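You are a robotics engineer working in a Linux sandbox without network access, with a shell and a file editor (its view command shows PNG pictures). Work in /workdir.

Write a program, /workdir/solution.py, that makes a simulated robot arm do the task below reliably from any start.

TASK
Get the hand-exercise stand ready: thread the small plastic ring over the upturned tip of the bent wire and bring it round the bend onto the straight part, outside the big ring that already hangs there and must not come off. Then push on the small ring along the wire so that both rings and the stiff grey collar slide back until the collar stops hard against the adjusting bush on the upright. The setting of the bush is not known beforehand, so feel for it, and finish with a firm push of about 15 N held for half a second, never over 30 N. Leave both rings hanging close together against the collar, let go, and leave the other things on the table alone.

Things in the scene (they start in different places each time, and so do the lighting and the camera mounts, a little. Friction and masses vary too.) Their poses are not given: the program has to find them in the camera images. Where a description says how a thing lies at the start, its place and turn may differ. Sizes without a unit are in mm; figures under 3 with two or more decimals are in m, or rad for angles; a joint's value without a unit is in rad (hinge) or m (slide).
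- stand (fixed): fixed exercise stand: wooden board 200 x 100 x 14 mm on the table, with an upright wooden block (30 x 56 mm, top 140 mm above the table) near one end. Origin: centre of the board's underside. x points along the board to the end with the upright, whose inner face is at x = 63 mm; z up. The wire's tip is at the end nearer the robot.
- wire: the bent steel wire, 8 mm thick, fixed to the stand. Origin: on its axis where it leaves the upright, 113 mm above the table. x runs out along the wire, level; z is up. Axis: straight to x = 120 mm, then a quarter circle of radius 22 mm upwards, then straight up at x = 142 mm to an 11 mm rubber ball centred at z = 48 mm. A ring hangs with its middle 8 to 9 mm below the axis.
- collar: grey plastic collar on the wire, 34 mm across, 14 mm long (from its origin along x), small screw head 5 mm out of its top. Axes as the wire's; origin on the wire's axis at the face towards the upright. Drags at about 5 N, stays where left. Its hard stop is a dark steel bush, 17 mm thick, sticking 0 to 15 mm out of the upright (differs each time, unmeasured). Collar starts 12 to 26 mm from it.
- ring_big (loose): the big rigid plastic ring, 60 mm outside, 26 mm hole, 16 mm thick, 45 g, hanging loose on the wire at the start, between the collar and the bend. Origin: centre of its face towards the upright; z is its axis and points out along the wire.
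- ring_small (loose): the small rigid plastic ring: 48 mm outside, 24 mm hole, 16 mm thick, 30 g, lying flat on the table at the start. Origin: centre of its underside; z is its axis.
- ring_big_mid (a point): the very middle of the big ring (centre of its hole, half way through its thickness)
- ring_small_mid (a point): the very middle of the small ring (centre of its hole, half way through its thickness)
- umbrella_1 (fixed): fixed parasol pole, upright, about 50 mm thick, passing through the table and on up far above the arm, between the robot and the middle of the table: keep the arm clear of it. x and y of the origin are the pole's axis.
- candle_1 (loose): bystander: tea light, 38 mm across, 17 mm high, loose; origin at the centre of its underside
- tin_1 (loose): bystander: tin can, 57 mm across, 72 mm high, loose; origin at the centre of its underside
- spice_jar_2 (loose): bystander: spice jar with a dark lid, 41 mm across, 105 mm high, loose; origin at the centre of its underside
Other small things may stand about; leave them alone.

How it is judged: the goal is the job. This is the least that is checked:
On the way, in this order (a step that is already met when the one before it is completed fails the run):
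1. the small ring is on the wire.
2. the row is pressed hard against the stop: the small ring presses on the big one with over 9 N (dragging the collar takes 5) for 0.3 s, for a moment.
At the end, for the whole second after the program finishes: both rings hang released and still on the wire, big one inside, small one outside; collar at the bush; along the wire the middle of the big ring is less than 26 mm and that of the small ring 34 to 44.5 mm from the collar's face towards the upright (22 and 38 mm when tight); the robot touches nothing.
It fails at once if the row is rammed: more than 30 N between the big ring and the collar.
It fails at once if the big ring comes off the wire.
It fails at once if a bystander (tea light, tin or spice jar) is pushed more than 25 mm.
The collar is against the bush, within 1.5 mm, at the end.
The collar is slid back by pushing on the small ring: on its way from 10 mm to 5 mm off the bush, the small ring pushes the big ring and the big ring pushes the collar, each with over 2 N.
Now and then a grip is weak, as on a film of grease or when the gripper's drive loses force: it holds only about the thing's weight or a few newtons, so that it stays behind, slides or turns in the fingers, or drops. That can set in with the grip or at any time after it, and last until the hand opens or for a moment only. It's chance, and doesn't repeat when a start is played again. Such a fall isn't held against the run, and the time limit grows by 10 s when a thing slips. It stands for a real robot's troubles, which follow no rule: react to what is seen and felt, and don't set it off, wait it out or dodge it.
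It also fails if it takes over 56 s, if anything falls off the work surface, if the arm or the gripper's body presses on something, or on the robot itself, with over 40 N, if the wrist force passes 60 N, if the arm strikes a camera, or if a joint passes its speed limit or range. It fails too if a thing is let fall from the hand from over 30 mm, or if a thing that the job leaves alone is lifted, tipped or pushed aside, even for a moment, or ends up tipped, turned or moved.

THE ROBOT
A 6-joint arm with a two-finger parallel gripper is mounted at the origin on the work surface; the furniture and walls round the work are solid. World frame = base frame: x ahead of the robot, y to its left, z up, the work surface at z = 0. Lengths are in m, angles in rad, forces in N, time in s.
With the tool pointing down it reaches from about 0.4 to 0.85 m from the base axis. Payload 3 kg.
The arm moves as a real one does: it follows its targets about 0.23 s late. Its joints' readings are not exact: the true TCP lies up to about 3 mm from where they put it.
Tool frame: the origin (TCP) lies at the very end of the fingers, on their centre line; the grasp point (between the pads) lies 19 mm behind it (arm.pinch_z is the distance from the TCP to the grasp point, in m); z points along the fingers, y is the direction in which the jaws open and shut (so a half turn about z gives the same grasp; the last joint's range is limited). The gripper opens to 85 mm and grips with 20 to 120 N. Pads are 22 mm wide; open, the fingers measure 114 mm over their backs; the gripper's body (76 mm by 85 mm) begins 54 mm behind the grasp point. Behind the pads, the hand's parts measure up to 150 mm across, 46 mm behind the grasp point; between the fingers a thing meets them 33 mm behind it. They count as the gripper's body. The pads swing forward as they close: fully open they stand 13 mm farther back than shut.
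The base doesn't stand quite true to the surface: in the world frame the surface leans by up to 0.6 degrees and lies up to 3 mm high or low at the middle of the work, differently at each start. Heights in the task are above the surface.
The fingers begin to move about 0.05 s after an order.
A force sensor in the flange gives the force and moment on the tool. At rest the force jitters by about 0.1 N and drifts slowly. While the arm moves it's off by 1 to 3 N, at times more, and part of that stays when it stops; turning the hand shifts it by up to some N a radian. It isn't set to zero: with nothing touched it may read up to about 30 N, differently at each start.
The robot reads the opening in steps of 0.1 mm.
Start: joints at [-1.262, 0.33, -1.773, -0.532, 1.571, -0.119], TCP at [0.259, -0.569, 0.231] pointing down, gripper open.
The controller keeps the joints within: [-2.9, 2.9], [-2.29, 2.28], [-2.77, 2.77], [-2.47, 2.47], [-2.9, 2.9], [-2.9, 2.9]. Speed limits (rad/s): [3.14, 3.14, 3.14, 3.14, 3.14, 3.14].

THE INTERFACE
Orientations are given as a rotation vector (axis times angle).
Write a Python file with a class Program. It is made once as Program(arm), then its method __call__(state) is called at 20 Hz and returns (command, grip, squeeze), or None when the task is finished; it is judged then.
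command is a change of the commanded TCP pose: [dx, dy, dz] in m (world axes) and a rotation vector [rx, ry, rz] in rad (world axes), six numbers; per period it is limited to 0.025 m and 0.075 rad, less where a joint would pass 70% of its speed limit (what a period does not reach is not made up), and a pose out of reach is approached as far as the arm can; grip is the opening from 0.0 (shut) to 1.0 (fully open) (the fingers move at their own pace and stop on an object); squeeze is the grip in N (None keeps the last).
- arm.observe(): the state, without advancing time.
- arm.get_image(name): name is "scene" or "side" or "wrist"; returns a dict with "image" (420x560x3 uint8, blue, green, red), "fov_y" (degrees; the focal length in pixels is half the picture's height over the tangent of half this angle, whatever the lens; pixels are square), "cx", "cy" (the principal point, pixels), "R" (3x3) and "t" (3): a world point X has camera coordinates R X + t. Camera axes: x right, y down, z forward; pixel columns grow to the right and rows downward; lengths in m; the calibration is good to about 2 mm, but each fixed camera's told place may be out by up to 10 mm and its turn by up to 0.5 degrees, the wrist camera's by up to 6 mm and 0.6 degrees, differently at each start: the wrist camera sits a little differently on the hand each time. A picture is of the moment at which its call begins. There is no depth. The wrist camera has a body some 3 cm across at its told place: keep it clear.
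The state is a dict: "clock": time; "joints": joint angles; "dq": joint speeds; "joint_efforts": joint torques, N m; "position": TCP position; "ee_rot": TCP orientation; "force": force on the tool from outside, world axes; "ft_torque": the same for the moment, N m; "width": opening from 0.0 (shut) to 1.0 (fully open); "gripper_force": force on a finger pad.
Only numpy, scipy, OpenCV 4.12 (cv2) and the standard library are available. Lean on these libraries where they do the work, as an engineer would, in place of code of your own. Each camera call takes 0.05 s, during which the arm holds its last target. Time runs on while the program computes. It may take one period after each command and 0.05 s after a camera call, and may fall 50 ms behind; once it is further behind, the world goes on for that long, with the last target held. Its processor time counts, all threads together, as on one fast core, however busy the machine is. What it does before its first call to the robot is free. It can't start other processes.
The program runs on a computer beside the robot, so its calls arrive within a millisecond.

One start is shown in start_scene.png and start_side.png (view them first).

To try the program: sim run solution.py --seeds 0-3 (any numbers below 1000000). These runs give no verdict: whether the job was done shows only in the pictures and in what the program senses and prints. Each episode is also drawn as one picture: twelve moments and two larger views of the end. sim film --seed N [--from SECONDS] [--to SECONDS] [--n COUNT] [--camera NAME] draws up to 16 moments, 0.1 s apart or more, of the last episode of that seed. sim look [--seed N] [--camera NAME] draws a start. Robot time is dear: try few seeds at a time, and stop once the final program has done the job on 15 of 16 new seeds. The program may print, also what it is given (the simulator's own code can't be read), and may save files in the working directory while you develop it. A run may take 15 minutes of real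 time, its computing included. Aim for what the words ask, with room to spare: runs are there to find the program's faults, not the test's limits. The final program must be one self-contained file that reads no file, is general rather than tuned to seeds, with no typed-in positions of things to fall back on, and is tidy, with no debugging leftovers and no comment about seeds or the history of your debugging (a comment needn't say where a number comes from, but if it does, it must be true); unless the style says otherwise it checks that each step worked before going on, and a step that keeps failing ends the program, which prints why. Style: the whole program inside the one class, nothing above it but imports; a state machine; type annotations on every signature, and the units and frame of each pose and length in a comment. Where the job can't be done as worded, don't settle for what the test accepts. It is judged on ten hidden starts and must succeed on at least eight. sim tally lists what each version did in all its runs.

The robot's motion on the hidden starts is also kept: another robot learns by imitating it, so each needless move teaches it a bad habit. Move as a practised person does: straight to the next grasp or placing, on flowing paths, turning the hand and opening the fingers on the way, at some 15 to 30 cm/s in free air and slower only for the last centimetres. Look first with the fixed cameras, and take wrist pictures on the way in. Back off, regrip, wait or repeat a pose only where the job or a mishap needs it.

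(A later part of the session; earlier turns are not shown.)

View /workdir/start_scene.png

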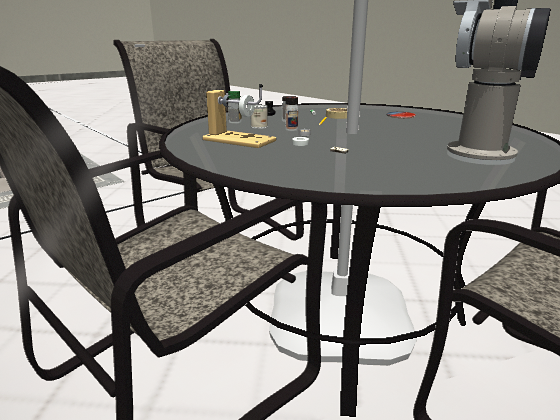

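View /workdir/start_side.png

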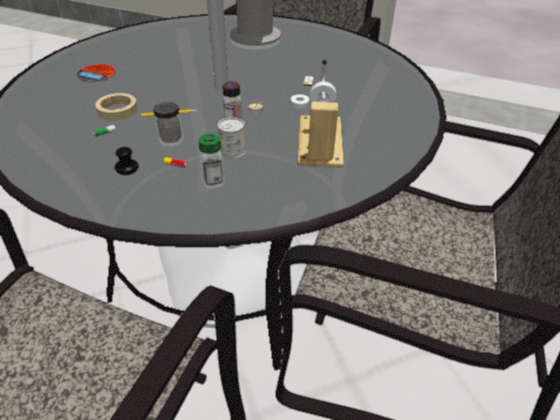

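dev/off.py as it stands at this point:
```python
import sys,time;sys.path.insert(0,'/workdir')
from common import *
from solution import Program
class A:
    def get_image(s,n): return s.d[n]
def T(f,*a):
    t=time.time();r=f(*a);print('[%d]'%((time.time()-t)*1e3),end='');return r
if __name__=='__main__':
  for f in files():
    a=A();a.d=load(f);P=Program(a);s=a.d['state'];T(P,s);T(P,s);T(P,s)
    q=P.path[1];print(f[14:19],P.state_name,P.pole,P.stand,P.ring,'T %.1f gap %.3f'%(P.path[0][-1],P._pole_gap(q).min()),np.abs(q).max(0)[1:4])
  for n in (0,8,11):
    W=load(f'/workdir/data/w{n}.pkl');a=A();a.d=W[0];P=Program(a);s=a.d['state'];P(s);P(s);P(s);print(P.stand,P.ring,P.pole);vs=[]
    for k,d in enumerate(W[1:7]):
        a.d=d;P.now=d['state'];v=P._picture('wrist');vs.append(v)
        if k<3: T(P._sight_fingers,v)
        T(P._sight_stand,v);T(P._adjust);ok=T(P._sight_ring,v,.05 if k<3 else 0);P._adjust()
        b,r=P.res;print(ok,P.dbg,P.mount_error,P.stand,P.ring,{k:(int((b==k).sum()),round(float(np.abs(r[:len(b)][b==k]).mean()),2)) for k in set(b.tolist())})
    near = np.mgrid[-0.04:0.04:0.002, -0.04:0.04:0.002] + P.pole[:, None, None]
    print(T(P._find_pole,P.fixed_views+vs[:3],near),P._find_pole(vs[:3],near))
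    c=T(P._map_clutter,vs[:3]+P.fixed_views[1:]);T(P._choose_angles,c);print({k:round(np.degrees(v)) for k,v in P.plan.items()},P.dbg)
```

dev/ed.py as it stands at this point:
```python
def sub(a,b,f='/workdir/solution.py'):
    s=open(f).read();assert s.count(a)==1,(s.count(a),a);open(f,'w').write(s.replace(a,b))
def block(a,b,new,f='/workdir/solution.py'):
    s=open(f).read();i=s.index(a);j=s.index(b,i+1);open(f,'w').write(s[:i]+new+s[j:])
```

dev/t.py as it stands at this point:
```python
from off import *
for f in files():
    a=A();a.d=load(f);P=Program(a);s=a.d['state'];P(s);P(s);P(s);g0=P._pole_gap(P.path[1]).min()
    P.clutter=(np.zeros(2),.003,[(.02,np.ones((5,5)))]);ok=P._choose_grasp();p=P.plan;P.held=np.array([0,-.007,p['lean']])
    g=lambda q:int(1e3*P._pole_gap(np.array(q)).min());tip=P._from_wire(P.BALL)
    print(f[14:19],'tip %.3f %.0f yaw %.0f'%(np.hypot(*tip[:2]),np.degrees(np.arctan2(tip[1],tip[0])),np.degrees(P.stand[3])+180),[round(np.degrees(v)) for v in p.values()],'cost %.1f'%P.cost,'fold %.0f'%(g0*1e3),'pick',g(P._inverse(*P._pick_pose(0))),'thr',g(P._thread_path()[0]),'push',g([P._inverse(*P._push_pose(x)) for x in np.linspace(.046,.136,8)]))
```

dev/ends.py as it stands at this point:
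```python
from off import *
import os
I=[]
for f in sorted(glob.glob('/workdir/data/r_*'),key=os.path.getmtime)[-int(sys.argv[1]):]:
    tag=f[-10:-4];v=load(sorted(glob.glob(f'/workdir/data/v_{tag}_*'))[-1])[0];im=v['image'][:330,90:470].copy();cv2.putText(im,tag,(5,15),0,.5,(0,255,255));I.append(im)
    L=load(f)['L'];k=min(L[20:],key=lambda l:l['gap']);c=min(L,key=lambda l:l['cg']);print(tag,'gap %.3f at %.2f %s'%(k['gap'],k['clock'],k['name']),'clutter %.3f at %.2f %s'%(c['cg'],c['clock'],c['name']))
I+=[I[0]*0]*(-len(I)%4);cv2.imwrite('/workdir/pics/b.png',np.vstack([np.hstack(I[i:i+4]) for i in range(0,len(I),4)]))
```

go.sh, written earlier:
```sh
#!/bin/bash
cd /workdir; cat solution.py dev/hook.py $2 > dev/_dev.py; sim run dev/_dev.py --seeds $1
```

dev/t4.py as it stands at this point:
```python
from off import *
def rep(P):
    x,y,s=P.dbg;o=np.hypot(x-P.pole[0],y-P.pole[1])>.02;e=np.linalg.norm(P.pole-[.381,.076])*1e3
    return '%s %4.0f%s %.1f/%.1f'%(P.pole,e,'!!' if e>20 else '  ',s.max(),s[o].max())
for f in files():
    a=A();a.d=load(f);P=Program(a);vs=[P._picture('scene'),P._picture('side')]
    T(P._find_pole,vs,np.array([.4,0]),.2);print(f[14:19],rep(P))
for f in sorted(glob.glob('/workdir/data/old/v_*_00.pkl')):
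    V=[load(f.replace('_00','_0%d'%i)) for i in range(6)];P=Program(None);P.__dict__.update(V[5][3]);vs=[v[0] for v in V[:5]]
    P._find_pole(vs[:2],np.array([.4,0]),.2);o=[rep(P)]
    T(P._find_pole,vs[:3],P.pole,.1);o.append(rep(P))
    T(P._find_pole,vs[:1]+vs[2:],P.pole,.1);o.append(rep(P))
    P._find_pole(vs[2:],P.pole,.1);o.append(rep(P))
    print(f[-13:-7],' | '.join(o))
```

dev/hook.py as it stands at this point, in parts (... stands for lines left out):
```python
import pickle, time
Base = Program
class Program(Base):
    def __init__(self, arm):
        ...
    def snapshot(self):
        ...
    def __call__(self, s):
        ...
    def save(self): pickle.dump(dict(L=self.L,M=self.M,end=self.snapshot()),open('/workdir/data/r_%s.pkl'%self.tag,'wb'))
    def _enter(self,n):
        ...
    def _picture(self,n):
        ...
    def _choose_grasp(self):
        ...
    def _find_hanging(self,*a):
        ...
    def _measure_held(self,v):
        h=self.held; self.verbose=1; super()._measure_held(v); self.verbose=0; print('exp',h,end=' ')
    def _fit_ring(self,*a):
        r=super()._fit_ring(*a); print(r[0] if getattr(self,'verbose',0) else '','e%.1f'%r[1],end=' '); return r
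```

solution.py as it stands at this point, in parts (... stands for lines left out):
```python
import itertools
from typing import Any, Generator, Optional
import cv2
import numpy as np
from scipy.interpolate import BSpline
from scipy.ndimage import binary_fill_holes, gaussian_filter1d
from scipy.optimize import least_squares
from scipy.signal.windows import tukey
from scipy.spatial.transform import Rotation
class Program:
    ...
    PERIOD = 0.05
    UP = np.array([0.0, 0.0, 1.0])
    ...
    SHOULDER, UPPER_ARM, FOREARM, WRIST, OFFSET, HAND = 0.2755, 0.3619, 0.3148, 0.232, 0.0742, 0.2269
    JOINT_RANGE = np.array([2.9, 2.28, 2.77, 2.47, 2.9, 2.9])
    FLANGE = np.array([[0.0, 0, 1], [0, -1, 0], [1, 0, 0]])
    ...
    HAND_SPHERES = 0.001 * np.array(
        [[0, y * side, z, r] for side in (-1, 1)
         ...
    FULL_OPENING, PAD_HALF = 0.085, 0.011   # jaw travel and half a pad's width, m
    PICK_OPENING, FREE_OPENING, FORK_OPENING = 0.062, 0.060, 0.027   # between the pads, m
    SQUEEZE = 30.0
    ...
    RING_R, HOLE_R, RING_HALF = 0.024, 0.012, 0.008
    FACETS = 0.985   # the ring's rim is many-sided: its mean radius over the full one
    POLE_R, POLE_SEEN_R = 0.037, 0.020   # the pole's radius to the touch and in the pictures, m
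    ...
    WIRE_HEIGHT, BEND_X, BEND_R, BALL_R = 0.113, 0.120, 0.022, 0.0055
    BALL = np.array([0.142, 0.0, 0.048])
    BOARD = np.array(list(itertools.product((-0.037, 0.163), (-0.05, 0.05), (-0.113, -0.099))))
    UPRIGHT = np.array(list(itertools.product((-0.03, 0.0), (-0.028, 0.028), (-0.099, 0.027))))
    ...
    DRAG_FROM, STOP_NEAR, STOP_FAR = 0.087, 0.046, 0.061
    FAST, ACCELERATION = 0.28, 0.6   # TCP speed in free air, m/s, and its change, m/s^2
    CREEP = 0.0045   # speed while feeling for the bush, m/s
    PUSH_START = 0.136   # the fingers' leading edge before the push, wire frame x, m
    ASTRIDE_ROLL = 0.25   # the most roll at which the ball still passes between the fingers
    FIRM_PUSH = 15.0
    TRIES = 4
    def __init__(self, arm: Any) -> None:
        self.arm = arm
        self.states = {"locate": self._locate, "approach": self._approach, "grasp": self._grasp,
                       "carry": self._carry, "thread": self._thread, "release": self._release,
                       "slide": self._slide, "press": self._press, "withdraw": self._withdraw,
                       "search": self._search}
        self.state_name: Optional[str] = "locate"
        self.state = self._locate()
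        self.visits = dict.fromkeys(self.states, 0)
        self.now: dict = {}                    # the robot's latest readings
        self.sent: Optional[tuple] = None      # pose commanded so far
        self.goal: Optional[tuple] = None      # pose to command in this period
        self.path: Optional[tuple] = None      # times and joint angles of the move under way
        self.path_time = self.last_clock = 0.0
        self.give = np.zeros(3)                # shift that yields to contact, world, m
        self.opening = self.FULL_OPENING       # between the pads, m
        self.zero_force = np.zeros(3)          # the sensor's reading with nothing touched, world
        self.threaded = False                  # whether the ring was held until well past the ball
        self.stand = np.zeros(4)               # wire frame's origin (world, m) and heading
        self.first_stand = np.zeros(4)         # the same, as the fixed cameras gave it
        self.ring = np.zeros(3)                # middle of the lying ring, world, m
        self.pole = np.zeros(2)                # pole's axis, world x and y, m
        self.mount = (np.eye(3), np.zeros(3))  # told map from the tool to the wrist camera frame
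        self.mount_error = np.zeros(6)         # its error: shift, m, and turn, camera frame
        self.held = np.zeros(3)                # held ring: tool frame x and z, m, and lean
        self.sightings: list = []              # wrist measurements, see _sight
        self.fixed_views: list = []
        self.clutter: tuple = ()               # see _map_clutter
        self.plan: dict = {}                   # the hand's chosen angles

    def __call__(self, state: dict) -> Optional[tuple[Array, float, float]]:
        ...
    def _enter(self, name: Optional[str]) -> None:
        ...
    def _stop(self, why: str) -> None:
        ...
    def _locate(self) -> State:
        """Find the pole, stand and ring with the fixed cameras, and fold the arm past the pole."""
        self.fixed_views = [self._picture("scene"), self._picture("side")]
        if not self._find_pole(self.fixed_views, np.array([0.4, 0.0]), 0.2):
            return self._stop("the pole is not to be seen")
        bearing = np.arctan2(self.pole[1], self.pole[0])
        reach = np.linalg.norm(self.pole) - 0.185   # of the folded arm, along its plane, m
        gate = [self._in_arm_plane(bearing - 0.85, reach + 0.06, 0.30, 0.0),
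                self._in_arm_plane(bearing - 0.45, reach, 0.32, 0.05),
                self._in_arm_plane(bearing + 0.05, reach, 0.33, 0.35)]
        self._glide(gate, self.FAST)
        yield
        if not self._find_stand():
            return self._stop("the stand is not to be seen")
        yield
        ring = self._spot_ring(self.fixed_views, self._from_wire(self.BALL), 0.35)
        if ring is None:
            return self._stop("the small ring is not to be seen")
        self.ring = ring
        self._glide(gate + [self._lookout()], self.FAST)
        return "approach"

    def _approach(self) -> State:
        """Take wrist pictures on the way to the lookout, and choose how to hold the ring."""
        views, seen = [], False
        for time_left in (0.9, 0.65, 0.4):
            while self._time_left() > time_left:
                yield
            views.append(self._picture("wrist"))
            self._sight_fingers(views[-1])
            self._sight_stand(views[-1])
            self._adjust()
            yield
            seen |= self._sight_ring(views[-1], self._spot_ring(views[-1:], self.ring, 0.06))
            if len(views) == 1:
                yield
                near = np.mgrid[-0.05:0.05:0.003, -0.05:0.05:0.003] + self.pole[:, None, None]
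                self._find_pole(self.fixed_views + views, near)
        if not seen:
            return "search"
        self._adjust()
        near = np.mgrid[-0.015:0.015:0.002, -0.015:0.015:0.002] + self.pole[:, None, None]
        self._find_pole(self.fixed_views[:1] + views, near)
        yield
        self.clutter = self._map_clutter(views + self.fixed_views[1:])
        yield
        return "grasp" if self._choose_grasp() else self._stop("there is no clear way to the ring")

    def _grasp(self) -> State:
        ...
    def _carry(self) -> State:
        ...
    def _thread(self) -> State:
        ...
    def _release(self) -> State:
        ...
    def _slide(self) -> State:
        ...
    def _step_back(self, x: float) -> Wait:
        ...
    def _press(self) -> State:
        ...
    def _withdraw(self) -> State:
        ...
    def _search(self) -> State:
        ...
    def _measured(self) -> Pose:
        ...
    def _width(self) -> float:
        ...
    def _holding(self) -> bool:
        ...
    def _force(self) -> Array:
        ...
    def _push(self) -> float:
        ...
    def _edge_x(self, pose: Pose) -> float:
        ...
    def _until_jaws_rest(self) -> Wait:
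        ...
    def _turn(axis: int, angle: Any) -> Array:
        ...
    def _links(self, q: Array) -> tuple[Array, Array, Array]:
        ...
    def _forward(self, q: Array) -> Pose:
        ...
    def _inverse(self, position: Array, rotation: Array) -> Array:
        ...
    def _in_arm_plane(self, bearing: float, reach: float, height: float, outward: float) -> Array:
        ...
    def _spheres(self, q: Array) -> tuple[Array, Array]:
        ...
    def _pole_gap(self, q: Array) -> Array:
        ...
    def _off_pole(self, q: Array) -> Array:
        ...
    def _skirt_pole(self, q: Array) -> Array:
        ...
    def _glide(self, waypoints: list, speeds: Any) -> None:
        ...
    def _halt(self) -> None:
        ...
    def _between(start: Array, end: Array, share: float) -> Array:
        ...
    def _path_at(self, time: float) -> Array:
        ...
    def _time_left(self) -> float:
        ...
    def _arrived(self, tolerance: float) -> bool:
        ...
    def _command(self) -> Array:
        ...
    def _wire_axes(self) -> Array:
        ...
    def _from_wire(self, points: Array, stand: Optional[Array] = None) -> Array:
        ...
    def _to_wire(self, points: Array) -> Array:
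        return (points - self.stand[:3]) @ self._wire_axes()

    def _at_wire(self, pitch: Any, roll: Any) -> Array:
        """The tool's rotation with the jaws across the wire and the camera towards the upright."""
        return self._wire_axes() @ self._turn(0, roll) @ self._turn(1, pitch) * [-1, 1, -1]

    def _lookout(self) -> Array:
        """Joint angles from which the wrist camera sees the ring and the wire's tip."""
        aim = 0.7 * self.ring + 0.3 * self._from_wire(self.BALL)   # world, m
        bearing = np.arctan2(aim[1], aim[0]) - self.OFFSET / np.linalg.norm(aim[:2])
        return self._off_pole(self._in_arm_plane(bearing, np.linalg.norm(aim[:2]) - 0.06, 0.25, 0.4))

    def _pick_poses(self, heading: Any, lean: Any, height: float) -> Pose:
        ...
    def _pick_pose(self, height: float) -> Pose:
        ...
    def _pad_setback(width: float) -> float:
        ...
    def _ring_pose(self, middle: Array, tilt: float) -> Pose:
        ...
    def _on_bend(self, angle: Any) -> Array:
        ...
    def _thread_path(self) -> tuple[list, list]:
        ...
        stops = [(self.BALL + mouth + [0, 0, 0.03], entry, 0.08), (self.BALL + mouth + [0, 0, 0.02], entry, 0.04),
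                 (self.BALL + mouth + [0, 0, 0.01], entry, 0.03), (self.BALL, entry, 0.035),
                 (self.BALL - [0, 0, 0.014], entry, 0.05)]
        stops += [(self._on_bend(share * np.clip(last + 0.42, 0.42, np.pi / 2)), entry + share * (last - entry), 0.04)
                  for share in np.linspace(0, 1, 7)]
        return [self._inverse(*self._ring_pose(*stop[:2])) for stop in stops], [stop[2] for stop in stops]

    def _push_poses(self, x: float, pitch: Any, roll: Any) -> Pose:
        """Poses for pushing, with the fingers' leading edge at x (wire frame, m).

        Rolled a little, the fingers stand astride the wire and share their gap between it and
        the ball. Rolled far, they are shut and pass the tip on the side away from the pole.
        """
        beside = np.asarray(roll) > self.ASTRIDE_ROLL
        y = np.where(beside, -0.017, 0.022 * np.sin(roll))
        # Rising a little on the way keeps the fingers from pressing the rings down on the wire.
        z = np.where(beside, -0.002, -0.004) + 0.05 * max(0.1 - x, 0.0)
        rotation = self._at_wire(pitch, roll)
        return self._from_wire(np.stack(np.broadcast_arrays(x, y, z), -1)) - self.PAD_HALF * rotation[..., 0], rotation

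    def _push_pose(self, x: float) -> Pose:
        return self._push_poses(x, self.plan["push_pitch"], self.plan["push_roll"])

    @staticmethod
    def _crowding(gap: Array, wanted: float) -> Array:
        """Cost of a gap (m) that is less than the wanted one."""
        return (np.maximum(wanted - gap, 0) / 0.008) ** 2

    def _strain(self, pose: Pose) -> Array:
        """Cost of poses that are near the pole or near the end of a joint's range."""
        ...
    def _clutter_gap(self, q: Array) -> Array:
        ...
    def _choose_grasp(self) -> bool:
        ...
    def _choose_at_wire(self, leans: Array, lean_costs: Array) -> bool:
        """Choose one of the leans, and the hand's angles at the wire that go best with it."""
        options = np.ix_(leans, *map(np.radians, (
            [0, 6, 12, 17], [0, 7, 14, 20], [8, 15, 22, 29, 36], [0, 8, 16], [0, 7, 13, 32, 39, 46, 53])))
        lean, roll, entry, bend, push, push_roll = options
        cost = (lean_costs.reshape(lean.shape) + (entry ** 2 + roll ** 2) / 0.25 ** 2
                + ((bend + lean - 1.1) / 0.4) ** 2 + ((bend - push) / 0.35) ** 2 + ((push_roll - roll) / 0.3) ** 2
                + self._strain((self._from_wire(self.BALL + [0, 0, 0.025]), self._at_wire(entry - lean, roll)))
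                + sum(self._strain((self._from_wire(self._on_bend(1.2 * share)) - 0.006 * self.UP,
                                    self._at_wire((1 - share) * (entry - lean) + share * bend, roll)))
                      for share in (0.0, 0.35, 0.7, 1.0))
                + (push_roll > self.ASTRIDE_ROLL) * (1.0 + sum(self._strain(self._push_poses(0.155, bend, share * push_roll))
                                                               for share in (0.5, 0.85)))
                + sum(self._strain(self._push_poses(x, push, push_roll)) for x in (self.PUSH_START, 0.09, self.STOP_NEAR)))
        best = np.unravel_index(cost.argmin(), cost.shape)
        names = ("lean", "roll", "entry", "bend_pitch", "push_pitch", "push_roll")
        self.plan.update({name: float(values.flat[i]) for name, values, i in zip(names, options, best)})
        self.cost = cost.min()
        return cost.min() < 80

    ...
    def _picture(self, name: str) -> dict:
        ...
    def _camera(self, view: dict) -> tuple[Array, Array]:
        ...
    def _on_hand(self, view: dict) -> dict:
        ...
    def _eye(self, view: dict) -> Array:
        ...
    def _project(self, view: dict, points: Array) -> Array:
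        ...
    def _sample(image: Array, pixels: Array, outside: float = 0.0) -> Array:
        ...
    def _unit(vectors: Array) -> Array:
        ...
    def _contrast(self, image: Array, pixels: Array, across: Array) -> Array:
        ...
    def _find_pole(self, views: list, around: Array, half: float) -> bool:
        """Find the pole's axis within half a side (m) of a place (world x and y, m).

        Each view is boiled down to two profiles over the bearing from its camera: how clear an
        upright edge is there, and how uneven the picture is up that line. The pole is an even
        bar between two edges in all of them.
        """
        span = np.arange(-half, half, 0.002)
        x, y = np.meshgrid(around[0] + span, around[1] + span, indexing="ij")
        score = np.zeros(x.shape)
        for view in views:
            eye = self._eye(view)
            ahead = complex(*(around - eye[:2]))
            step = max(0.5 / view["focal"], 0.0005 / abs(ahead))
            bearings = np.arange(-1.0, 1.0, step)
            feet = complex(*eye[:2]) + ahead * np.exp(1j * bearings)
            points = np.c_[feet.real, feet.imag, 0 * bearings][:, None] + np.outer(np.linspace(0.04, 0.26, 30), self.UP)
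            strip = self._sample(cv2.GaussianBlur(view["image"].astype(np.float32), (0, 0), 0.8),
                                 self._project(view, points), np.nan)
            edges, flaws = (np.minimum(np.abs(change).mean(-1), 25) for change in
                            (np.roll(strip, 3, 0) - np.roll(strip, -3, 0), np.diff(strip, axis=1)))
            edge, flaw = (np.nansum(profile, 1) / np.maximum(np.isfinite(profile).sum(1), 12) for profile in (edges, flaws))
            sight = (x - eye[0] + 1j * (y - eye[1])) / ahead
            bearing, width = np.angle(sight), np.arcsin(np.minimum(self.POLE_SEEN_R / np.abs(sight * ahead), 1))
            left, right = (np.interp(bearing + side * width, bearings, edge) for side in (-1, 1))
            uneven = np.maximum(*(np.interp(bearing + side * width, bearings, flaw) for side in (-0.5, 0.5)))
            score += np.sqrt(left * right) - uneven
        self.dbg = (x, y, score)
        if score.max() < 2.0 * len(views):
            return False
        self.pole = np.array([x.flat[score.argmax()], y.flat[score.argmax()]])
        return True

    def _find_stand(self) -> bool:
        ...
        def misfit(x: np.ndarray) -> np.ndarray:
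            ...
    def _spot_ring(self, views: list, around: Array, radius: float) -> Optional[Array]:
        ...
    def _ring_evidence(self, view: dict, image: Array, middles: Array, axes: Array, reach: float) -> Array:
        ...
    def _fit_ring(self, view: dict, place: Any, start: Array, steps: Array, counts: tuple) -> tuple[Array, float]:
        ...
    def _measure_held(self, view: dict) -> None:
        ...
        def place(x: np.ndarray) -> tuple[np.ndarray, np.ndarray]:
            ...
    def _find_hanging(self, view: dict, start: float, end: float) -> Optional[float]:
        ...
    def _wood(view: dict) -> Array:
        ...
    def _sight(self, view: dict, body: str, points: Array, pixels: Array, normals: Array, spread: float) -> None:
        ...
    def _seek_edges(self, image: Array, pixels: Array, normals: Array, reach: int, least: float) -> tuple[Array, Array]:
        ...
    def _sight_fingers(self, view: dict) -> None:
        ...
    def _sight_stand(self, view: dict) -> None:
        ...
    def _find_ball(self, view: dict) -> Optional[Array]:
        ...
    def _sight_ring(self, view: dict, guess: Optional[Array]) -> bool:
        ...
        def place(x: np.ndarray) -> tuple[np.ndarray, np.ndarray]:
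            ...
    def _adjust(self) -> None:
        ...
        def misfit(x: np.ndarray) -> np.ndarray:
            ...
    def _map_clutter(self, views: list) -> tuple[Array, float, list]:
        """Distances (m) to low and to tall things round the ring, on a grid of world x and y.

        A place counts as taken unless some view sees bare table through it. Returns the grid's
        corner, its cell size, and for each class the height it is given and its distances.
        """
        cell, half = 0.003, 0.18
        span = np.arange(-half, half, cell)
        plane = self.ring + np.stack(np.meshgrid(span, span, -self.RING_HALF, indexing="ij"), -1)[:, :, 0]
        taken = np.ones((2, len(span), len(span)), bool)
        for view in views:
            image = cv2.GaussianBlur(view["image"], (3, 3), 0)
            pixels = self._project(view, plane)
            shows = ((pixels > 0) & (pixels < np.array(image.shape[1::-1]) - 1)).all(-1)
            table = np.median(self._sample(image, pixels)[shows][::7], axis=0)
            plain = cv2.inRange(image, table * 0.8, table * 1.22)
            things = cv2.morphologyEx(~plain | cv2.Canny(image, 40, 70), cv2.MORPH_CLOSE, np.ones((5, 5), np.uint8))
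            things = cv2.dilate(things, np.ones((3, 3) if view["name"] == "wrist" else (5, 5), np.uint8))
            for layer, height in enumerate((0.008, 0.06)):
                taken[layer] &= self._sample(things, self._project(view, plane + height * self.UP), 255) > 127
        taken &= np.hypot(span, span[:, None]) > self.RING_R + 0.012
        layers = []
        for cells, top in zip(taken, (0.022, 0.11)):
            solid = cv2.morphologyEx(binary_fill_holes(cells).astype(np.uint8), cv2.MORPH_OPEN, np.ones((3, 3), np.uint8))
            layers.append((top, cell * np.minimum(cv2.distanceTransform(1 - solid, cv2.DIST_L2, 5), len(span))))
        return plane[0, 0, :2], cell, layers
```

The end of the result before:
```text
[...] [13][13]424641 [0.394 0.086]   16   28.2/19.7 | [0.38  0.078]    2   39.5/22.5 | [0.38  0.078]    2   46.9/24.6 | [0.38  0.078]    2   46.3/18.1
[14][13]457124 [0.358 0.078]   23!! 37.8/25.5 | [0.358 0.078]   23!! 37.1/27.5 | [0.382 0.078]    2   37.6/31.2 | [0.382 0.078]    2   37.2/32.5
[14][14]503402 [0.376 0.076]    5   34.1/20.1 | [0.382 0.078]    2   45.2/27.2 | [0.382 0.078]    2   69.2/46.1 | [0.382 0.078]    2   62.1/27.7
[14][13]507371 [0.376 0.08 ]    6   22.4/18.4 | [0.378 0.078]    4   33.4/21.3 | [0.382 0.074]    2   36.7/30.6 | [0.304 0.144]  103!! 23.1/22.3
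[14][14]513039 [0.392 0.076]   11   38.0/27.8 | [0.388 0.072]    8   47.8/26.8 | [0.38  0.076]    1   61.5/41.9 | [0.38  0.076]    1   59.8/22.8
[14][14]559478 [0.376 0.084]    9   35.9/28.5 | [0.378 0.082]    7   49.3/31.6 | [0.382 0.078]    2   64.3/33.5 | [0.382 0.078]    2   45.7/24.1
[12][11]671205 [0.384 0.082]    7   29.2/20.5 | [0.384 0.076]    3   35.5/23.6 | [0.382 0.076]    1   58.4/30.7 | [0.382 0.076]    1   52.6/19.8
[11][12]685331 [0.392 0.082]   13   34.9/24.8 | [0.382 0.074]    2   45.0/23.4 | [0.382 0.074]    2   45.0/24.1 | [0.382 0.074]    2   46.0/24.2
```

```bash
cd /workdir/dev; cat > t5.py <<'E'
from off import *
import warnings;warnings.simplefilter('ignore')
def score(P,views,around,half,mode):
    agg,comb,wf,clip,off=mode
    span=np.arange(-half,half,.002);x,y=np.meshgrid(around[0]+span,around[1]+span,indexing='ij');sc=np.zeros(x.shape)
    for view in views:
        eye=P._eye(view);ahead=complex(*(around-eye[:2]));step=max(.5/view['focal'],.0005/abs(ahead));b=np.arange(-1,1,step)
        feet=complex(*eye[:2])+ahead*np.exp(1j*b);pts=np.c_[feet.real,feet.imag,0*b][:,None]+np.outer(np.linspace(.03,.26,30),P.UP)
        im=cv2.GaussianBlur(view['image'].astype(np.float32),(0,0),.8)
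        if view['name']=='wrist': im=im[:280]
        st=P._sample(im,P._project(view,pts),np.nan);ch=np.roll(st,off,0)-np.roll(st,-off,0);n=np.maximum(np.isfinite(ch[...,0]).sum(1),12)
        if agg=='abs': e=np.nansum(np.minimum(np.abs(ch).mean(-1),clip),1)/n
        if agg=='sgn': e=np.abs(np.nansum(np.clip(ch,-clip,clip),1)).mean(-1)/n
        if agg=='sq': e=(np.nansum(np.sqrt(np.minimum(np.abs(ch).mean(-1),clip)),1)/n)**2
        fl=np.nansum(np.minimum(np.abs(np.diff(st,axis=1)).mean(-1),clip),1)/n
        s=(x-eye[0]+1j*(y-eye[1]))/ahead;be=np.angle(s);w=np.arcsin(np.minimum(.02/np.abs(s*ahead),1))
        l,r=(np.interp(be+k*w,b,e) for k in(-1,1));u=np.maximum(*(np.interp(be+k*w,b,fl) for k in(-.5,.5)))
        sc+={'geo':lambda:np.sqrt(l*r)-wf*u,'sum':lambda:(l+r)/2-wf*u,'sqrt':lambda:np.sqrt(l)+np.sqrt(r)-wf*u*.5}[comb]()
    t=np.hypot(x-.381,y-.076);k=sc.argmax();good=sc[t<.024].max();return (good-sc[t>.03].max())/abs(good),t.flat[k]
FX=[];WR=[]
for f in files():
    a=A();a.d=load(f);P=Program(a);FX.append((P,[P._picture('scene'),P._picture('side')]))
for f in sorted(glob.glob('/workdir/data/old/v_*_00.pkl')):
    V=[load(f.replace('_00','_0%d'%i)) for i in range(6)];P=Program(None);P.__dict__.update(V[5][3]);vs=[v[0] for v in V[:5]];FX.append((P,vs[:2]));WR.append((P,vs))
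import itertools,multiprocessing as mp
def job(m):
    a=np.array([score(P,v,np.array([.4,0]),.2,m) for P,v in FX]);b=np.array([score(P,v,np.array([.395,.06]),.08,m) for P,v in WR]);c=np.array([score(P,v[:1]+v[2:],np.array([.395,.06]),.08,m) for P,v in WR]);d=np.array([score(P,v[2:],np.array([.395,.06]),.08,m) for P,v in WR])
    return '%s fixed %s | all %s %.0f | scene+w %s %.0f| w %s %.0f'%(m,np.sort(a[:,0])[:3].round(2),np.sort(b[:,0])[:2].round(2),b[:,1].max()*1e3,np.sort(c[:,0])[:2].round(2),c[:,1].max()*1e3,np.sort(d[:,0])[:2].round(2),d[:,1].max()*1e3)
cv2.setNumThreads(0)
with mp.Pool(4) as p:
    for r in p.map(job,list(itertools.product(('abs','sgn','sq'),('geo','sum','sqrt'),(1,2),(10,25),(3,)))): print(r)
E
OMP_NUM_THREADS=1 python3 t5.py
```

```text
('abs', 'geo', 1, 10, 3) fixed [0.14 0.14 0.17] | all [0.03 0.17] 26 | scene+w [0.   0.04] 22| w [0.09 0.43] 22
('abs', 'geo', 1, 25, 3) fixed [0.03 0.14 0.14] | all [0.06 0.09] 22 | scene+w [-0.01  0.08] 28| w [-0.06  0.42] 80
('abs', 'geo', 2, 10, 3) fixed [0.17 0.22 0.25] | all [0.01 0.26] 26 | scene+w [-0.12  0.03] 41| w [0.11 0.53] 22
('abs', 'geo', 2, 25, 3) fixed [0.21 0.21 0.25] | all [0.11 0.19] 22 | scene+w [-0.08 -0.02] 54| w [-0.05  0.5 ] 80
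('abs', 'sum', 1, 10, 3) fixed [0.13 0.13 0.16] | all [-0.1   0.08] 58 | scene+w [-0.12  0.04] 58| w [0.04 0.27] 4
('abs', 'sum', 1, 25, 3) fixed [0.07 0.1  0.11] | all [-0.14  0.07] 58 | scene+w [-0.12 -0.01] 58| w [0.09 0.13] 4
('abs', 'sum', 2, 10, 3) fixed [0.16 0.19 0.21] | all [-0.08  0.06] 58 | scene+w [-0.35  0.03] 58| w [0.06 0.39] 4
('abs', 'sum', 2, 25, 3) fixed [0.12 0.18 0.24] | all [-0.03  0.09] 58 | scene+w [-0.36 -0.02] 58| w [0.1 0.2] 4
('abs', 'sqrt', 1, 10, 3) fixed [0.08 0.08 0.09] | all [-0.01  0.02] 58 | scene+w [0.01 0.03] 22| w [-0.05  0.06] 77
('abs', 'sqrt', 1, 25, 3) fixed [0.09 0.12 0.12] | all [-0.08  0.06] 58 | scene+w [-0.05  0.01] 58| w [-0.07  0.06] 80
('abs', 'sqrt', 2, 10, 3) fixed [0.09 0.11 0.14] | all [-0.02  0.01] 58 | scene+w [-0.09  0.02] 58| w [-0.03  0.15] 77
('abs', 'sqrt', 2, 25, 3) fixed [0.13 0.14 0.21] | all [-0.    0.07] 58 | scene+w [-0.24  0.  ] 58| w [-0.07  0.11] 80
('sgn', 'geo', 1, 10, 3) fixed [0.08 0.19 0.19] | all [0.19 0.3 ] 6 | scene+w [0.18 0.26] 22| w [0.18 0.51] 22
('sgn', 'geo', 1, 25, 3) fixed [0.06 0.19 0.22] | all [0.22 0.28] 24 | scene+w [-0.07  0.23] 28| w [0.01 0.55] 4
('sgn', 'geo', 2, 10, 3) fixed [0.07 0.25 0.31] | all [0.16 0.28] 24 | scene+w [0.19 0.23] 22| w [0.24 0.56] 22
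('sgn', 'geo', 2, 25, 3) fixed [0.06 0.31 0.32] | all [0.22 0.31] 24 | scene+w [-0.09  0.1 ] 28| w [0.02 0.65] 4
('sgn', 'sum', 1, 10, 3) fixed [0.06 0.12 0.16] | all [0.03 0.22] 4 | scene+w [0.   0.12] 22| w [0.09 0.32] 4
('sgn', 'sum', 1, 25, 3) fixed [0.04 0.1  0.11] | all [-0.04  0.2 ] 58 | scene+w [0.   0.11] 4| w [0.11 0.14] 4
('sgn', 'sum', 2, 10, 3) fixed [0.04 0.19 0.22] | all [0.02 0.19] 4 | scene+w [-0.2   0.06] 58| w [0.11 0.43] 4
('sgn', 'sum', 2, 25, 3) fixed [0.04 0.17 0.18] | all [-0.1   0.21] 58 | scene+w [-0.21  0.05] 58| w [0.12 0.2 ] 4
('sgn', 'sqrt', 1, 10, 3) fixed [0.04 0.1  0.1 ] | all [0.04 0.1 ] 4 | scene+w [0.08 0.1 ] 22| w [0.02 0.17] 22
('sgn', 'sqrt', 1, 25, 3) fixed [0.01 0.13 0.14] | all [-0.03  0.15] 58 | scene+w [-0.01  0.03] 32| w [-0.01  0.15] 80
('sgn', 'sqrt', 2, 10, 3) fixed [0.03 0.12 0.16] | all [0.03 0.07] 4 | scene+w [-0.01  0.1 ] 58| w [0.05 0.26] 22
('sgn', 'sqrt', 2, 25, 3) fixed [0.02 0.14 0.23] | all [-0.06  0.14] 58 | scene+w [-0.15 -0.02] 58| w [0.   0.21] 4
('sq', 'geo', 1, 10, 3) fixed [0.13 0.13 0.18] | all [0.02 0.18] 26 | scene+w [-0.03  0.02] 41| w [0.06 0.43] 22
('sq', 'geo', 1, 25, 3) fixed [0.12 0.16 0.16] | all [0.05 0.16] 22 | scene+w [-0.07  0.07] 28| w [0.   0.42] 16
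('sq', 'geo', 2, 10, 3) fixed [0.19 0.24 0.26] | all [0.01 0.24] 26 | scene+w [-0.17  0.01] 41| w [0.08 0.54] 22
('sq', 'geo', 2, 25, 3) fixed [0.21 0.28 0.28] | all [0.11 0.19] 22 | scene+w [-0.11 -0.08] 54| w [0.02 0.51] 4
('sq', 'sum', 1, 10, 3) fixed [0.12 0.12 0.17] | all [-0.09  0.08] 58 | scene+w [-0.15  0.02] 58| w [0.07 0.27] 4
('sq', 'sum', 1, 25, 3) fixed [0.12 0.14 0.14] | all [-0.1   0.04] 58 | scene+w [-0.15 -0.04] 58| w [0.1  0.12] 3
('sq', 'sum', 2, 10, 3) fixed [0.18 0.2  0.23] | all [-0.03  0.04] 58 | scene+w [-0.41  0.01] 58| w [0.09 0.39] 4
('sq', 'sum', 2, 25, 3) fixed [0.16 0.21 0.23] | all [0.01 0.08] 24 | scene+w [-0.41 -0.05] 58| w [0.11 0.18] 3
('sq', 'sqrt', 1, 10, 3) fixed [0.08 0.08 0.11] | all [-0.02  0.02] 58 | scene+w [-0.02  0.02] 58| w [-0.05  0.07] 77
('sq', 'sqrt', 1, 25, 3) fixed [0.12 0.13 0.13] | all [-0.08  0.05] 58 | scene+w [-0.08 -0.01] 58| w [-0.05  0.05] 80
('sq', 'sqrt', 2, 10, 3) fixed [0.1  0.12 0.15] | all [-0.04  0.01] 58 | scene+w [-0.13  0.02] 58| w [-0.03  0.16] 77
('sq', 'sqrt', 2, 25, 3) fixed [0.14 0.15 0.22] | all [0.02 0.06] 22 | scene+w [-0.29 -0.02] 58| w [-0.05  0.1 ] 80
```

```bash
cd /workdir/dev; python3 - <<'E'
from ed import *
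block('''            points = np.c_[feet.real''','''            sight = (x - eye''','''            points = np.c_[feet.real, feet.imag, 0 * bearings][:, None] + np.outer(np.linspace(0.03, 0.26, 30), self.UP)
            image = view["image"][:280] if view["name"] == "wrist" else view["image"]   # without the fingers
            strip = self._sample(cv2.GaussianBlur(image.astype(np.float32), (0, 0), 0.8), self._project(view, points), np.nan)
            across = np.clip(np.roll(strip, 3, 0) - np.roll(strip, -3, 0), -12, 12)
            count = np.maximum(np.isfinite(across[..., 0]).sum(1), 12)
            edge = np.abs(np.nansum(across, 1)).mean(-1) / count
            flaw = np.nansum(np.minimum(np.abs(np.diff(strip, axis=1)).mean(-1), 12), 1) / count
''')
sub("score += np.sqrt(left * right) - uneven","score += (np.sqrt(left) + np.sqrt(right)) ** 2 / 4 - 1.3 * uneven")
sub("score.max() < 2.0 * len(views)","score.max() < 1.0 * len(views)")
block('''        bearing = np.arctan2(self.pole[1]''','''    def _approach''','''        self._glide(self._gate(), self.FAST)
        yield
        if not self._find_stand():
            return self._stop("the stand is not to be seen")
        yield
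        ring = self._spot_ring(self.fixed_views, self._from_wire(self.BALL), 0.35)
        if ring is None:
            return self._stop("the small ring is not to be seen")
        self.ring = ring
        return "fold"

    def _fold(self) -> State:
        """Swing the folded arm past the pole, with a closer look at it on the way."""
        gate = self._gate()
        self._glide(gate + [self._lookout()], self.FAST)
        while self.now["joints"][0] < gate[1][0] - 0.1:
            yield
        self.pole_view = self._picture("wrist")
        self._sight_fingers(self.pole_view)
        self._adjust()
        self._find_pole(self.fixed_views + [self.pole_view], self.pole, 0.08)
        yield
        self._glide([self._gate()[-1], self._lookout()], self.FAST)
        return "approach"

''')
sub('''            if len(views) == 1:
                yield
                near = np.mgrid[-0.05:0.05:0.003, -0.05:0.05:0.003] + self.pole[:, None, None]
                self._find_pole(self.fixed_views + views, near)
''','')
sub('''        near = np.mgrid[-0.015:0.015:0.002, -0.015:0.015:0.002] + self.pole[:, None, None]
        self._find_pole(self.fixed_views[:1] + views, near)
''','''        if self.visits["approach"] == 1:
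            self._find_pole(self.fixed_views + [self.pole_view] + views, self.pole, 0.08)
            self._find_pole([self.pole_view] + views, self.pole, 0.016)
''')
sub('''    def _lookout(''','''    def _gate(self) -> list:
        """Joint angles that lead the hand between the robot's base and the pole."""
        bearing = np.arctan2(self.pole[1], self.pole[0])
        reach = np.linalg.norm(self.pole) - 0.185   # of the folded arm, along its plane, m
        return [self._in_arm_plane(bearing - 0.85, reach + 0.06, 0.30, 0.15),
                self._in_arm_plane(bearing - 0.45, reach, 0.32, 0.28),
                self._in_arm_plane(bearing + 0.1, reach + 0.01, 0.33, 0.35)]

    def _lookout(''')
sub('''self.states = {"locate": self._locate, "approach"''','''self.states = {"locate": self._locate, "fold": self._fold, "approach"''')
sub("        self.clutter: tuple","        self.pole_view: dict = {}\n        self.clutter: tuple")
sub('''        taken &= np.hypot(span, span[:, None]) > self.RING_R + 0.012
''','''        taken &= np.hypot(span, span[:, None]) > self.RING_R + 0.012
        # The board is wide enough to pass for tall from every side, but it is known to be flat.
        local = self._to_wire(plane)[..., :2]
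        taken[1] &= ((local < self.BOARD[0, :2] - 0.015) | (local > self.BOARD[-1, :2] + 0.015)).any(-1)
''')
block("    def _push_poses","    def _push_pose(",'''    def _push_poses(self, x: float, pitch: Any, roll: Any) -> Pose:
        """Poses for pushing, with the fingers' leading edge at x (wire frame, m).

        Rolled a little, the fingers stand astride the wire and share their gap between it and
        the ball. Rolled far, they are shut: they pass the tip on the side away from the pole,
        then close in on the wire so as to push the ring squarely.
        """
        beside = np.asarray(roll) > self.ASTRIDE_ROLL
        past = np.clip((0.112 - x) / 0.02, 0, 1)
        near = 0.0075 + 2 * self.PAD_HALF * np.sin(pitch)   # from the wire's axis, along the fingers, m
        y = np.where(beside, -0.017 * (1 - past) - near * np.sin(roll) * past, 0.022 * np.sin(roll))
        z = np.where(beside, -0.001 * (1 - past) + near * np.cos(roll) * past, -0.004)
        # Rising a little on the way keeps the fingers from pressing the rings down on the wire.
        z = z + np.where(beside, 0.025, 0.05) * max(0.09 - x, 0.0)
        rotation = self._at_wire(pitch, roll)
        return self._from_wire(np.stack(np.broadcast_arrays(x, y, z), -1)) - self.PAD_HALF * rotation[..., 0], rotation

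''')
sub('''(1.0 + sum(self._strain(self._push_poses(0.155, bend, share * push_roll))
                                                               for share in (0.5, 0.85)))''','''(
                    1e3 * (push > 0.2) + sum(self._strain(self._push_poses(0.155, bend, share * push_roll))
                                             for share in (0.5, 0.85)))''')
sub("32, 39, 46, 53]","32, 39, 46, 53, 60]")
h='/workdir/dev/hook.py'
sub("    def _fit_ring","""    def _find_pole(self,*a):
        r=super()._find_pole(*a); x,y,s=self.dbg;o=np.hypot(x-self.pole[0],y-self.pole[1])>.02; print('P',self.pole.round(3),'%.0f/%.0f'%(s.max(),s[o].max() if o.any() else 0),end=' '); return r
    def _fit_ring""",h)
E
python3 t.py | cut -c1-150; rm ../data/[vr]_*; ./go.sh 20,23,25,13,10,27,28,29 | grep -v "drawn"; python3 ends.py 8
```

View /workdir/pics/b.png

```text
s_0_3 tip 0.567 39 yaw 19 [0, 6, 0, 36, 16, 7, 21] cost 2.6 fold 34 pick 26 thr 28 push 25
s_1_6 tip 0.563 27 yaw 24 [0, 12, 20, 22, 8, 39, 32] cost 9.1 fold 47 pick 32 thr 24 push 26
s_2_1 tip 0.576 42 yaw 36 [0, 0, 0, 36, 16, 0, 15] cost 2.5 fold 19 pick 22 thr 29 push 29
s_3_3 tip 0.611 33 yaw 48 [30, 17, 0, 8, 8, 32, 38] cost 7.3 fold 68 pick 54 thr 13 push 54
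s_4_4 tip 0.604 35 yaw 33 [30, 17, 0, 15, 8, 32, 52] cost 5.8 fold 54 pick 29 thr 16 push 51
s_5_6 tip 0.596 30 yaw 27 [-10, 17, 14, 36, 8, 32, 32] cost 8.5 fold 55 pick 55 thr 18 push 39
s_6_8 tip 0.601 42 yaw 20 [10, 0, 0, 29, 16, 0, 17] cost 1.7 fold 36 pick 26 thr 35 push 37
s_7_8 tip 0.576 51 yaw 25 [10, 0, 0, 29, 16, 0, 19] cost 1.7 fold 52 pick 41 thr 80 push 83
s_8_4 tip 0.555 24 yaw 25 [-20, 17, 0, 22, 8, 53, -35] cost 16.7 fold 20 pick 22 thr 30 push 21
s_9_7 tip 0.487 28 yaw 21 [10, 0, 7, 22, 16, 0, 37] cost 2.6 fold 66 pick 68 thr 40 push 19
s_10_ tip 0.600 35 yaw 43 [10, 17, 0, 29, 8, 13, 22] cost 4.2 fold 38 pick 26 thr 21 push 19
s_11_ tip 0.581 37 yaw 43 [20, 12, 0, 29, 16, 13, 77] cost 4.5 fold 24 pick 19 thr 30 push 29
s_12_ tip 0.565 27 yaw 27 [0, 6, 20, 22, 8, 39, 34] cost 9.9 fold 50 pick 44 thr 24 push 24
s_13_ tip 0.570 41 yaw 45 [30, 0, 0, 22, 16, 0, 31] cost 2.9 fold 39 pick 21 thr 36 push 35
s_14_ tip 0.594 37 yaw 24 [20, 6, 0, 29, 16, 13, 52] cost 2.2 fold 56 pick 46 thr 17 push 31
s_15_ tip 0.515 32 yaw 31 [0, 12, 7, 22, 8, 32, 34] cost 6.0 fold 59 pick 48 thr 21 push 40
s_16_ tip 0.478 31 yaw 31 [10, 0, 0, 22, 16, 0, 38] cost 2.1 fold 69 pick 69 thr 25 push 36
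s_17_ tip 0.584 43 yaw 20 [20, 0, 0, 29, 16, 0, 124] cost 5.5 fold 39 pick 22 thr 28 push 32
s_18_ tip 0.519 26 yaw 30 [10, 12, 14, 22, 8, 32, 30] cost 5.7 fold 49 pick 26 thr 34 push 21
s_19_ tip 0.606 49 yaw 18 [20, 0, 0, 29, 16, 0, 62] cost 1.6 fold 79 pick 192 thr 80 push 84
seed 20: ran (20.95 s)
  peaks (forces smoothed over 0.04 s; joint_speed as a share of its limit): {'wrist_N': 19.86, 'joint_speed': 0.41}
  printed:
    P [0.372 0.068] 12/11 0.20 fold | P [0.374 0.066] 13/10 2.80 approach |  e6.6  e6.7  e6.9 P [0.378 0.078] 24/15 P [0.378 0.078] 26/9 
     plan [('lean', -10), ('roll', 12), ('entry', 14), ('bend_p', 22), ('push_p', 8), ('push_r', 46), ('headin', -4)] cost 17.8 cgap 0.015 ring [0.4274 0.3079 0.0049] pole [0.378 0.078]
    4.40 grasp |  e7.5 6.55 carry | [-0.0008 -0.0054 -0.1587] e5.7 [-0.0008 -0.0053 -0.1592] e5.7 exp [-0.0018 -0.0043 -0.1745] 8.30 thread | 10.35 release | 11.75 slide | 14.15 press | 18.65 withdraw | hang [0.052 9.868 0.   ] Done: the row was pressed against the bush, and both rings hang at the collar.
    19.60 None | 
     thread F 1.6 slide F 2.4 press [13.6 13.5 13.4 13.6 13.8 13.5 13.8 13.9 13.9 13.6] Fz 5.0 x 0.0567 after -1.6 tag 397606 pole gap 0.003 cpu max 0.040
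seed 23: ran (19.6 s)
  peaks (forces smoothed over 0.04 s; joint_speed as a share of its limit): {'wrist_N': 17.2, 'joint_speed': 0.41}
  printed:
    P [0.374 0.072] 17/12 0.20 fold | P [0.372 0.07 ] 17/13 2.80 approach |  e5.8  e5.1  e4.8 P [0.382 0.076] 20/18 P [0.378 0.08 ] 21/11 
     plan [('lean', -20), ('roll', 0), ('entry', 0), ('bend_p', 36), ('push_p', 16), ('push_r', 0), ('headin', -38)] cost 18.6 cgap 0.001 ring [0.4758 0.2991 0.0041] pole [0.378 0.08 ]
    4.45 grasp |  e6.2 7.05 carry | [-0.0016 -0.0049 -0.3198] e5.1 [-0.0029 -0.0048 -0.5603] e5.0 exp [-0.0033 -0.0033 -0.3491] 8.90 thread | 11.00 release | 12.20 slide | 14.30 press | 17.35 withdraw | hang [ 0.048 12.198  0.   ] Done: the row was pressed against the bush, and both rings hang at the collar.
    18.25 None | 
     thread F 5.8 slide F 6.1 press [ 4.3  4.4  5.9  9.4 13.9 16.  16.3 16.  16.2 16. ] Fz 1.4 x 0.0540 after -0.6 tag 350745 pole gap 0.013 cpu max 0.044
seed 25: ran (21.95 s)
  peaks (forces smoothed over 0.04 s; joint_speed as a share of its limit): {'wrist_N': 15.28, 'joint_speed': 0.41}
  printed:
    P [0.358 0.076] 17/11 0.20 fold | P [0.36  0.074] 18/11 2.90 approach |  e7.0  e7.0  e7.0 P [0.382 0.08 ] 25/16 P [0.382 0.08 ] 28/9 
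     plan [('lean', 10), ('roll', 17), ('entry', 14), ('bend_p', 15), ('push_p', 8), ('push_r', 39), ('headin', 59)] cost 8.4 cgap 0.026 ring [0.4434 0.355  0.0031] pole [0.382 0.08 ]
    4.55 grasp |  e6.8 6.90 carry | [ 0.0003 -0.0018  0.1232] e4.3 [ 0.0003 -0.0017  0.1238] e4.3 exp [ 0.0011 -0.004   0.1745] 8.70 thread | 10.70 release | 12.00 slide | 14.40 press | 19.65 withdraw | hang [0.037 9.658 1.745] Done: the row was pressed against the bush, and both rings hang at the collar.
    20.60 None | 
     thread F 1.4 slide F 0.9 press [ 5.1  5.2  7.3 10.9 13.9 15.  15.1 15.1 15.3 15.2] Fz 1.8 x 0.0438 after 0.2 tag 457124 pole gap 0.016 cpu max 0.047
seed 13: ran (21.7 s)
  peaks (forces smoothed over 0.04 s; joint_speed as a share of its limit): {'wrist_N': 16.66, 'joint_speed': 0.41}
  printed:
    P [0.376 0.078] 15/9 0.20 fold | P [0.376 0.076] 22/13 2.85 approach |  e7.1  e7.3  e7.6 P [0.38  0.078] 28/13 P [0.38  0.078] 22/7 
     plan [('lean', 0), ('roll', 0), ('entry', 20), ('bend_p', 22), ('push_p', 8), ('push_r', 39), ('headin', 33)] cost 12.2 cgap 0.054 ring [0.3782 0.3573 0.004 ] pole [0.38  0.078]
    4.40 grasp |  e4.6 6.50 carry | [ 0.001  -0.0062 -0.0144] e4.8 [ 0.001  -0.0062 -0.0154] e4.8 exp [-0.     -0.0058  0.    ] 8.40 thread | 10.45 release | 12.00 slide | 14.40 press | 19.40 withdraw | hang [ 0.039 10.51   1.773] Done: the row was pressed against the bush, and both rings hang at the collar.
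    20.35 None | 
     thread F 1.2 slide F 6.2 press [ 5.6  5.1  6.8 10.7 15.  15.8 15.9 15.9 16.  16.1] Fz 2.6 x 0.0448 after -1.2 tag 271851 pole gap 0.024 cpu max 0.040
seed 10: ran (19.9 s)
  peaks (forces smoothed over 0.04 s; joint_speed as a share of its limit): {'wrist_N': 16.34, 'joint_speed': 0.41}
  printed:
    P [0.372 0.086] 9/7 0.20 fold | P [0.378 0.076] 12/9 2.85 approach |  e7.2  e7.2  e7.5 P [0.38  0.078] 22/13 P [0.38  0.078] 17/4 
     plan [('lean', -20), ('roll', 17), ('entry', 0), ('bend_p', 22), ('push_p', 8), ('push_r', 46), ('headin', -5)] cost 13.9 cgap 0.016 ring [0.4726 0.3323 0.0053] pole [0.38  0.078]
    4.45 grasp |  e5.6 6.65 carry | [-0.0014 -0.0047 -0.3102] e5.6 [-0.0014 -0.0045 -0.2984] e5.7 exp [-0.0031 -0.0033 -0.3491] 8.35 thread | 10.25 release | 11.90 slide | 14.30 press | 17.55 withdraw | hang [ 0.046 10.674  2.202] Done: the row was pressed against the bush, and both rings hang at the collar.
    18.55 None | 
     thread F 1.3 slide F 5.4 press [ 5.1  5.1  5.3  9.9 14.1 16.2 16.2 16.1 16.1 16.3] Fz 3.1 x 0.0525 after 0.6 tag 507371 pole gap 0.017 cpu max 0.044
seed 27: ran (24.3 s)
  peaks (forces smoothed over 0.04 s; joint_speed as a share of its limit): {'wrist_N': 49.03, 'joint_speed': 0.41}
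  printed:
    P [0.376 0.092] 14/10 0.20 fold | P [0.382 0.08 ] 20/10 2.85 approach |  e7.2  e7.3  e7.6 P [0.376 0.078] 35/15 P [0.376 0.078] 33/13 
     plan [('lean', 0), ('roll', 17), ('entry', 20), ('bend_p', 29), ('push_p', 8), ('push_r', 32), ('headin', 36)] cost 8.8 cgap 0.055 ring [0.3339 0.3478 0.0022] pole [0.376 0.078]
    4.35 grasp |  e5.9 6.45 carry | [ 0.0009 -0.0073 -0.0067] e5.3 [ 0.0009 -0.0072 -0.0154] e5.3 exp [ 0.0002 -0.0058  0.    ] 8.35 thread | 10.45 release | 12.15 slide | 14.25 slide | 15.95 press | 21.95 withdraw | hang [ 0.053 10.465  1.608] Done: the row was pressed against the bush, and both rings hang at the collar.
    22.95 None | 
     thread F 1.8 slide F 20.0 press [11.2 11.2 11.  11.5 13.8 13.9 13.8 14.9 15.9 15.5] Fz 14.8 x 0.0585 after -0.8 tag 586876 pole gap 0.013 cpu max 0.041
seed 28: ran (22.95 s)
  peaks (forces smoothed over 0.04 s; joint_speed as a share of its limit): {'wrist_N': 18.55, 'joint_speed': 0.41}
  printed:
    P [0.374 0.086] 16/12 0.20 fold | P [0.38 0.08] 19/10 2.85 approach |  e7.4  e7.2  e7.4 P [0.376 0.08 ] 37/17 P [0.376 0.08 ] 29/8 
     plan [('lean', 0), ('roll', 0), ('entry', 0), ('bend_p', 36), ('push_p', 16), ('push_r', 0), ('headin', 93)] cost 8.6 cgap 0.008 ring [0.4775 0.2038 0.0021] pole [0.376 0.08 ]
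    4.35 grasp |  e7.0 7.10 carry | [ 0.0002 -0.0078 -0.0389] e4.1 [-0.004  -0.0076 -0.5998] e3.9 exp [-0.0002 -0.0059  0.    ] 9.50 thread | 12.05 release | 13.25 slide | 15.35 press | 20.70 withdraw | hang [ 0.037 12.938  0.   ] Done: the row was pressed against the bush, and both rings hang at the collar.
    21.60 None | 
     thread F 1.5 slide F 1.3 press [ 5.5  5.4  5.   8.1 14.  17.2 17.3 17.1 17.2 17.3] Fz 3.0 x 0.0435 after -0.5 tag 439580 pole gap 0.006 cpu max 0.042
seed 29: ran (21.8 s)
  peaks (forces smoothed over 0.04 s; joint_speed as a share of its limit): {'wrist_N': 19.79, 'joint_speed': 0.41}
  printed:
    P [0.374 0.084] 9/7 0.20 fold | P [0.38  0.082] 17/7 2.85 approach |  e6.4  e6.8  e7.2 P [0.378 0.08 ] 26/10 P [0.378 0.08 ] 20/8 
     plan [('lean', 10), ('roll', 12), ('entry', 14), ('bend_p', 22), ('push_p', 8), ('push_r', 32), ('headin', 60)] cost 5.9 cgap 0.017 ring [0.4076 0.3442 0.0068] pole [0.378 0.08 ]
    4.40 grasp |  e3.9 6.75 carry | [ 0.0008 -0.0027  0.1385] e4.1 [ 0.0011 -0.0032  0.1453] e4.1 exp [ 0.0008 -0.004   0.1745] 8.40 thread | 10.55 release | 12.15 slide | 14.55 press | 19.45 withdraw | hang [ 0.038 10.327  1.612] Done: the row was pressed against the bush, and both rings hang at the collar.
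    20.45 None | 
     thread F 2.1 slide F 9.6 press [ 5.6  5.3  5.3  6.9 14.5 18.6 18.4 18.6 18.5 18.6] Fz 6.6 x 0.0450 after -0.2 tag 345766 pole gap 0.020 cpu max 0.040
8 run
350745 gap 0.013 at 7.65 carry clutter -0.002 at 6.15 grasp
397606 gap 0.003 at 11.20 release clutter 0.013 at 6.80 carry
457124 gap 0.016 at 19.75 withdraw clutter 0.023 at 6.55 grasp
271851 gap 0.024 at 10.65 release clutter 0.031 at 8.30 carry
507371 gap 0.017 at 17.40 press clutter 0.016 at 6.50 grasp
439580 gap 0.006 at 8.25 carry clutter 0.001 at 8.00 carry
586876 gap 0.013 at 11.05 release clutter 0.037 at 8.25 carry
345766 gap 0.020 at 19.70 withdraw clutter 0.014 at 7.10 carry
```

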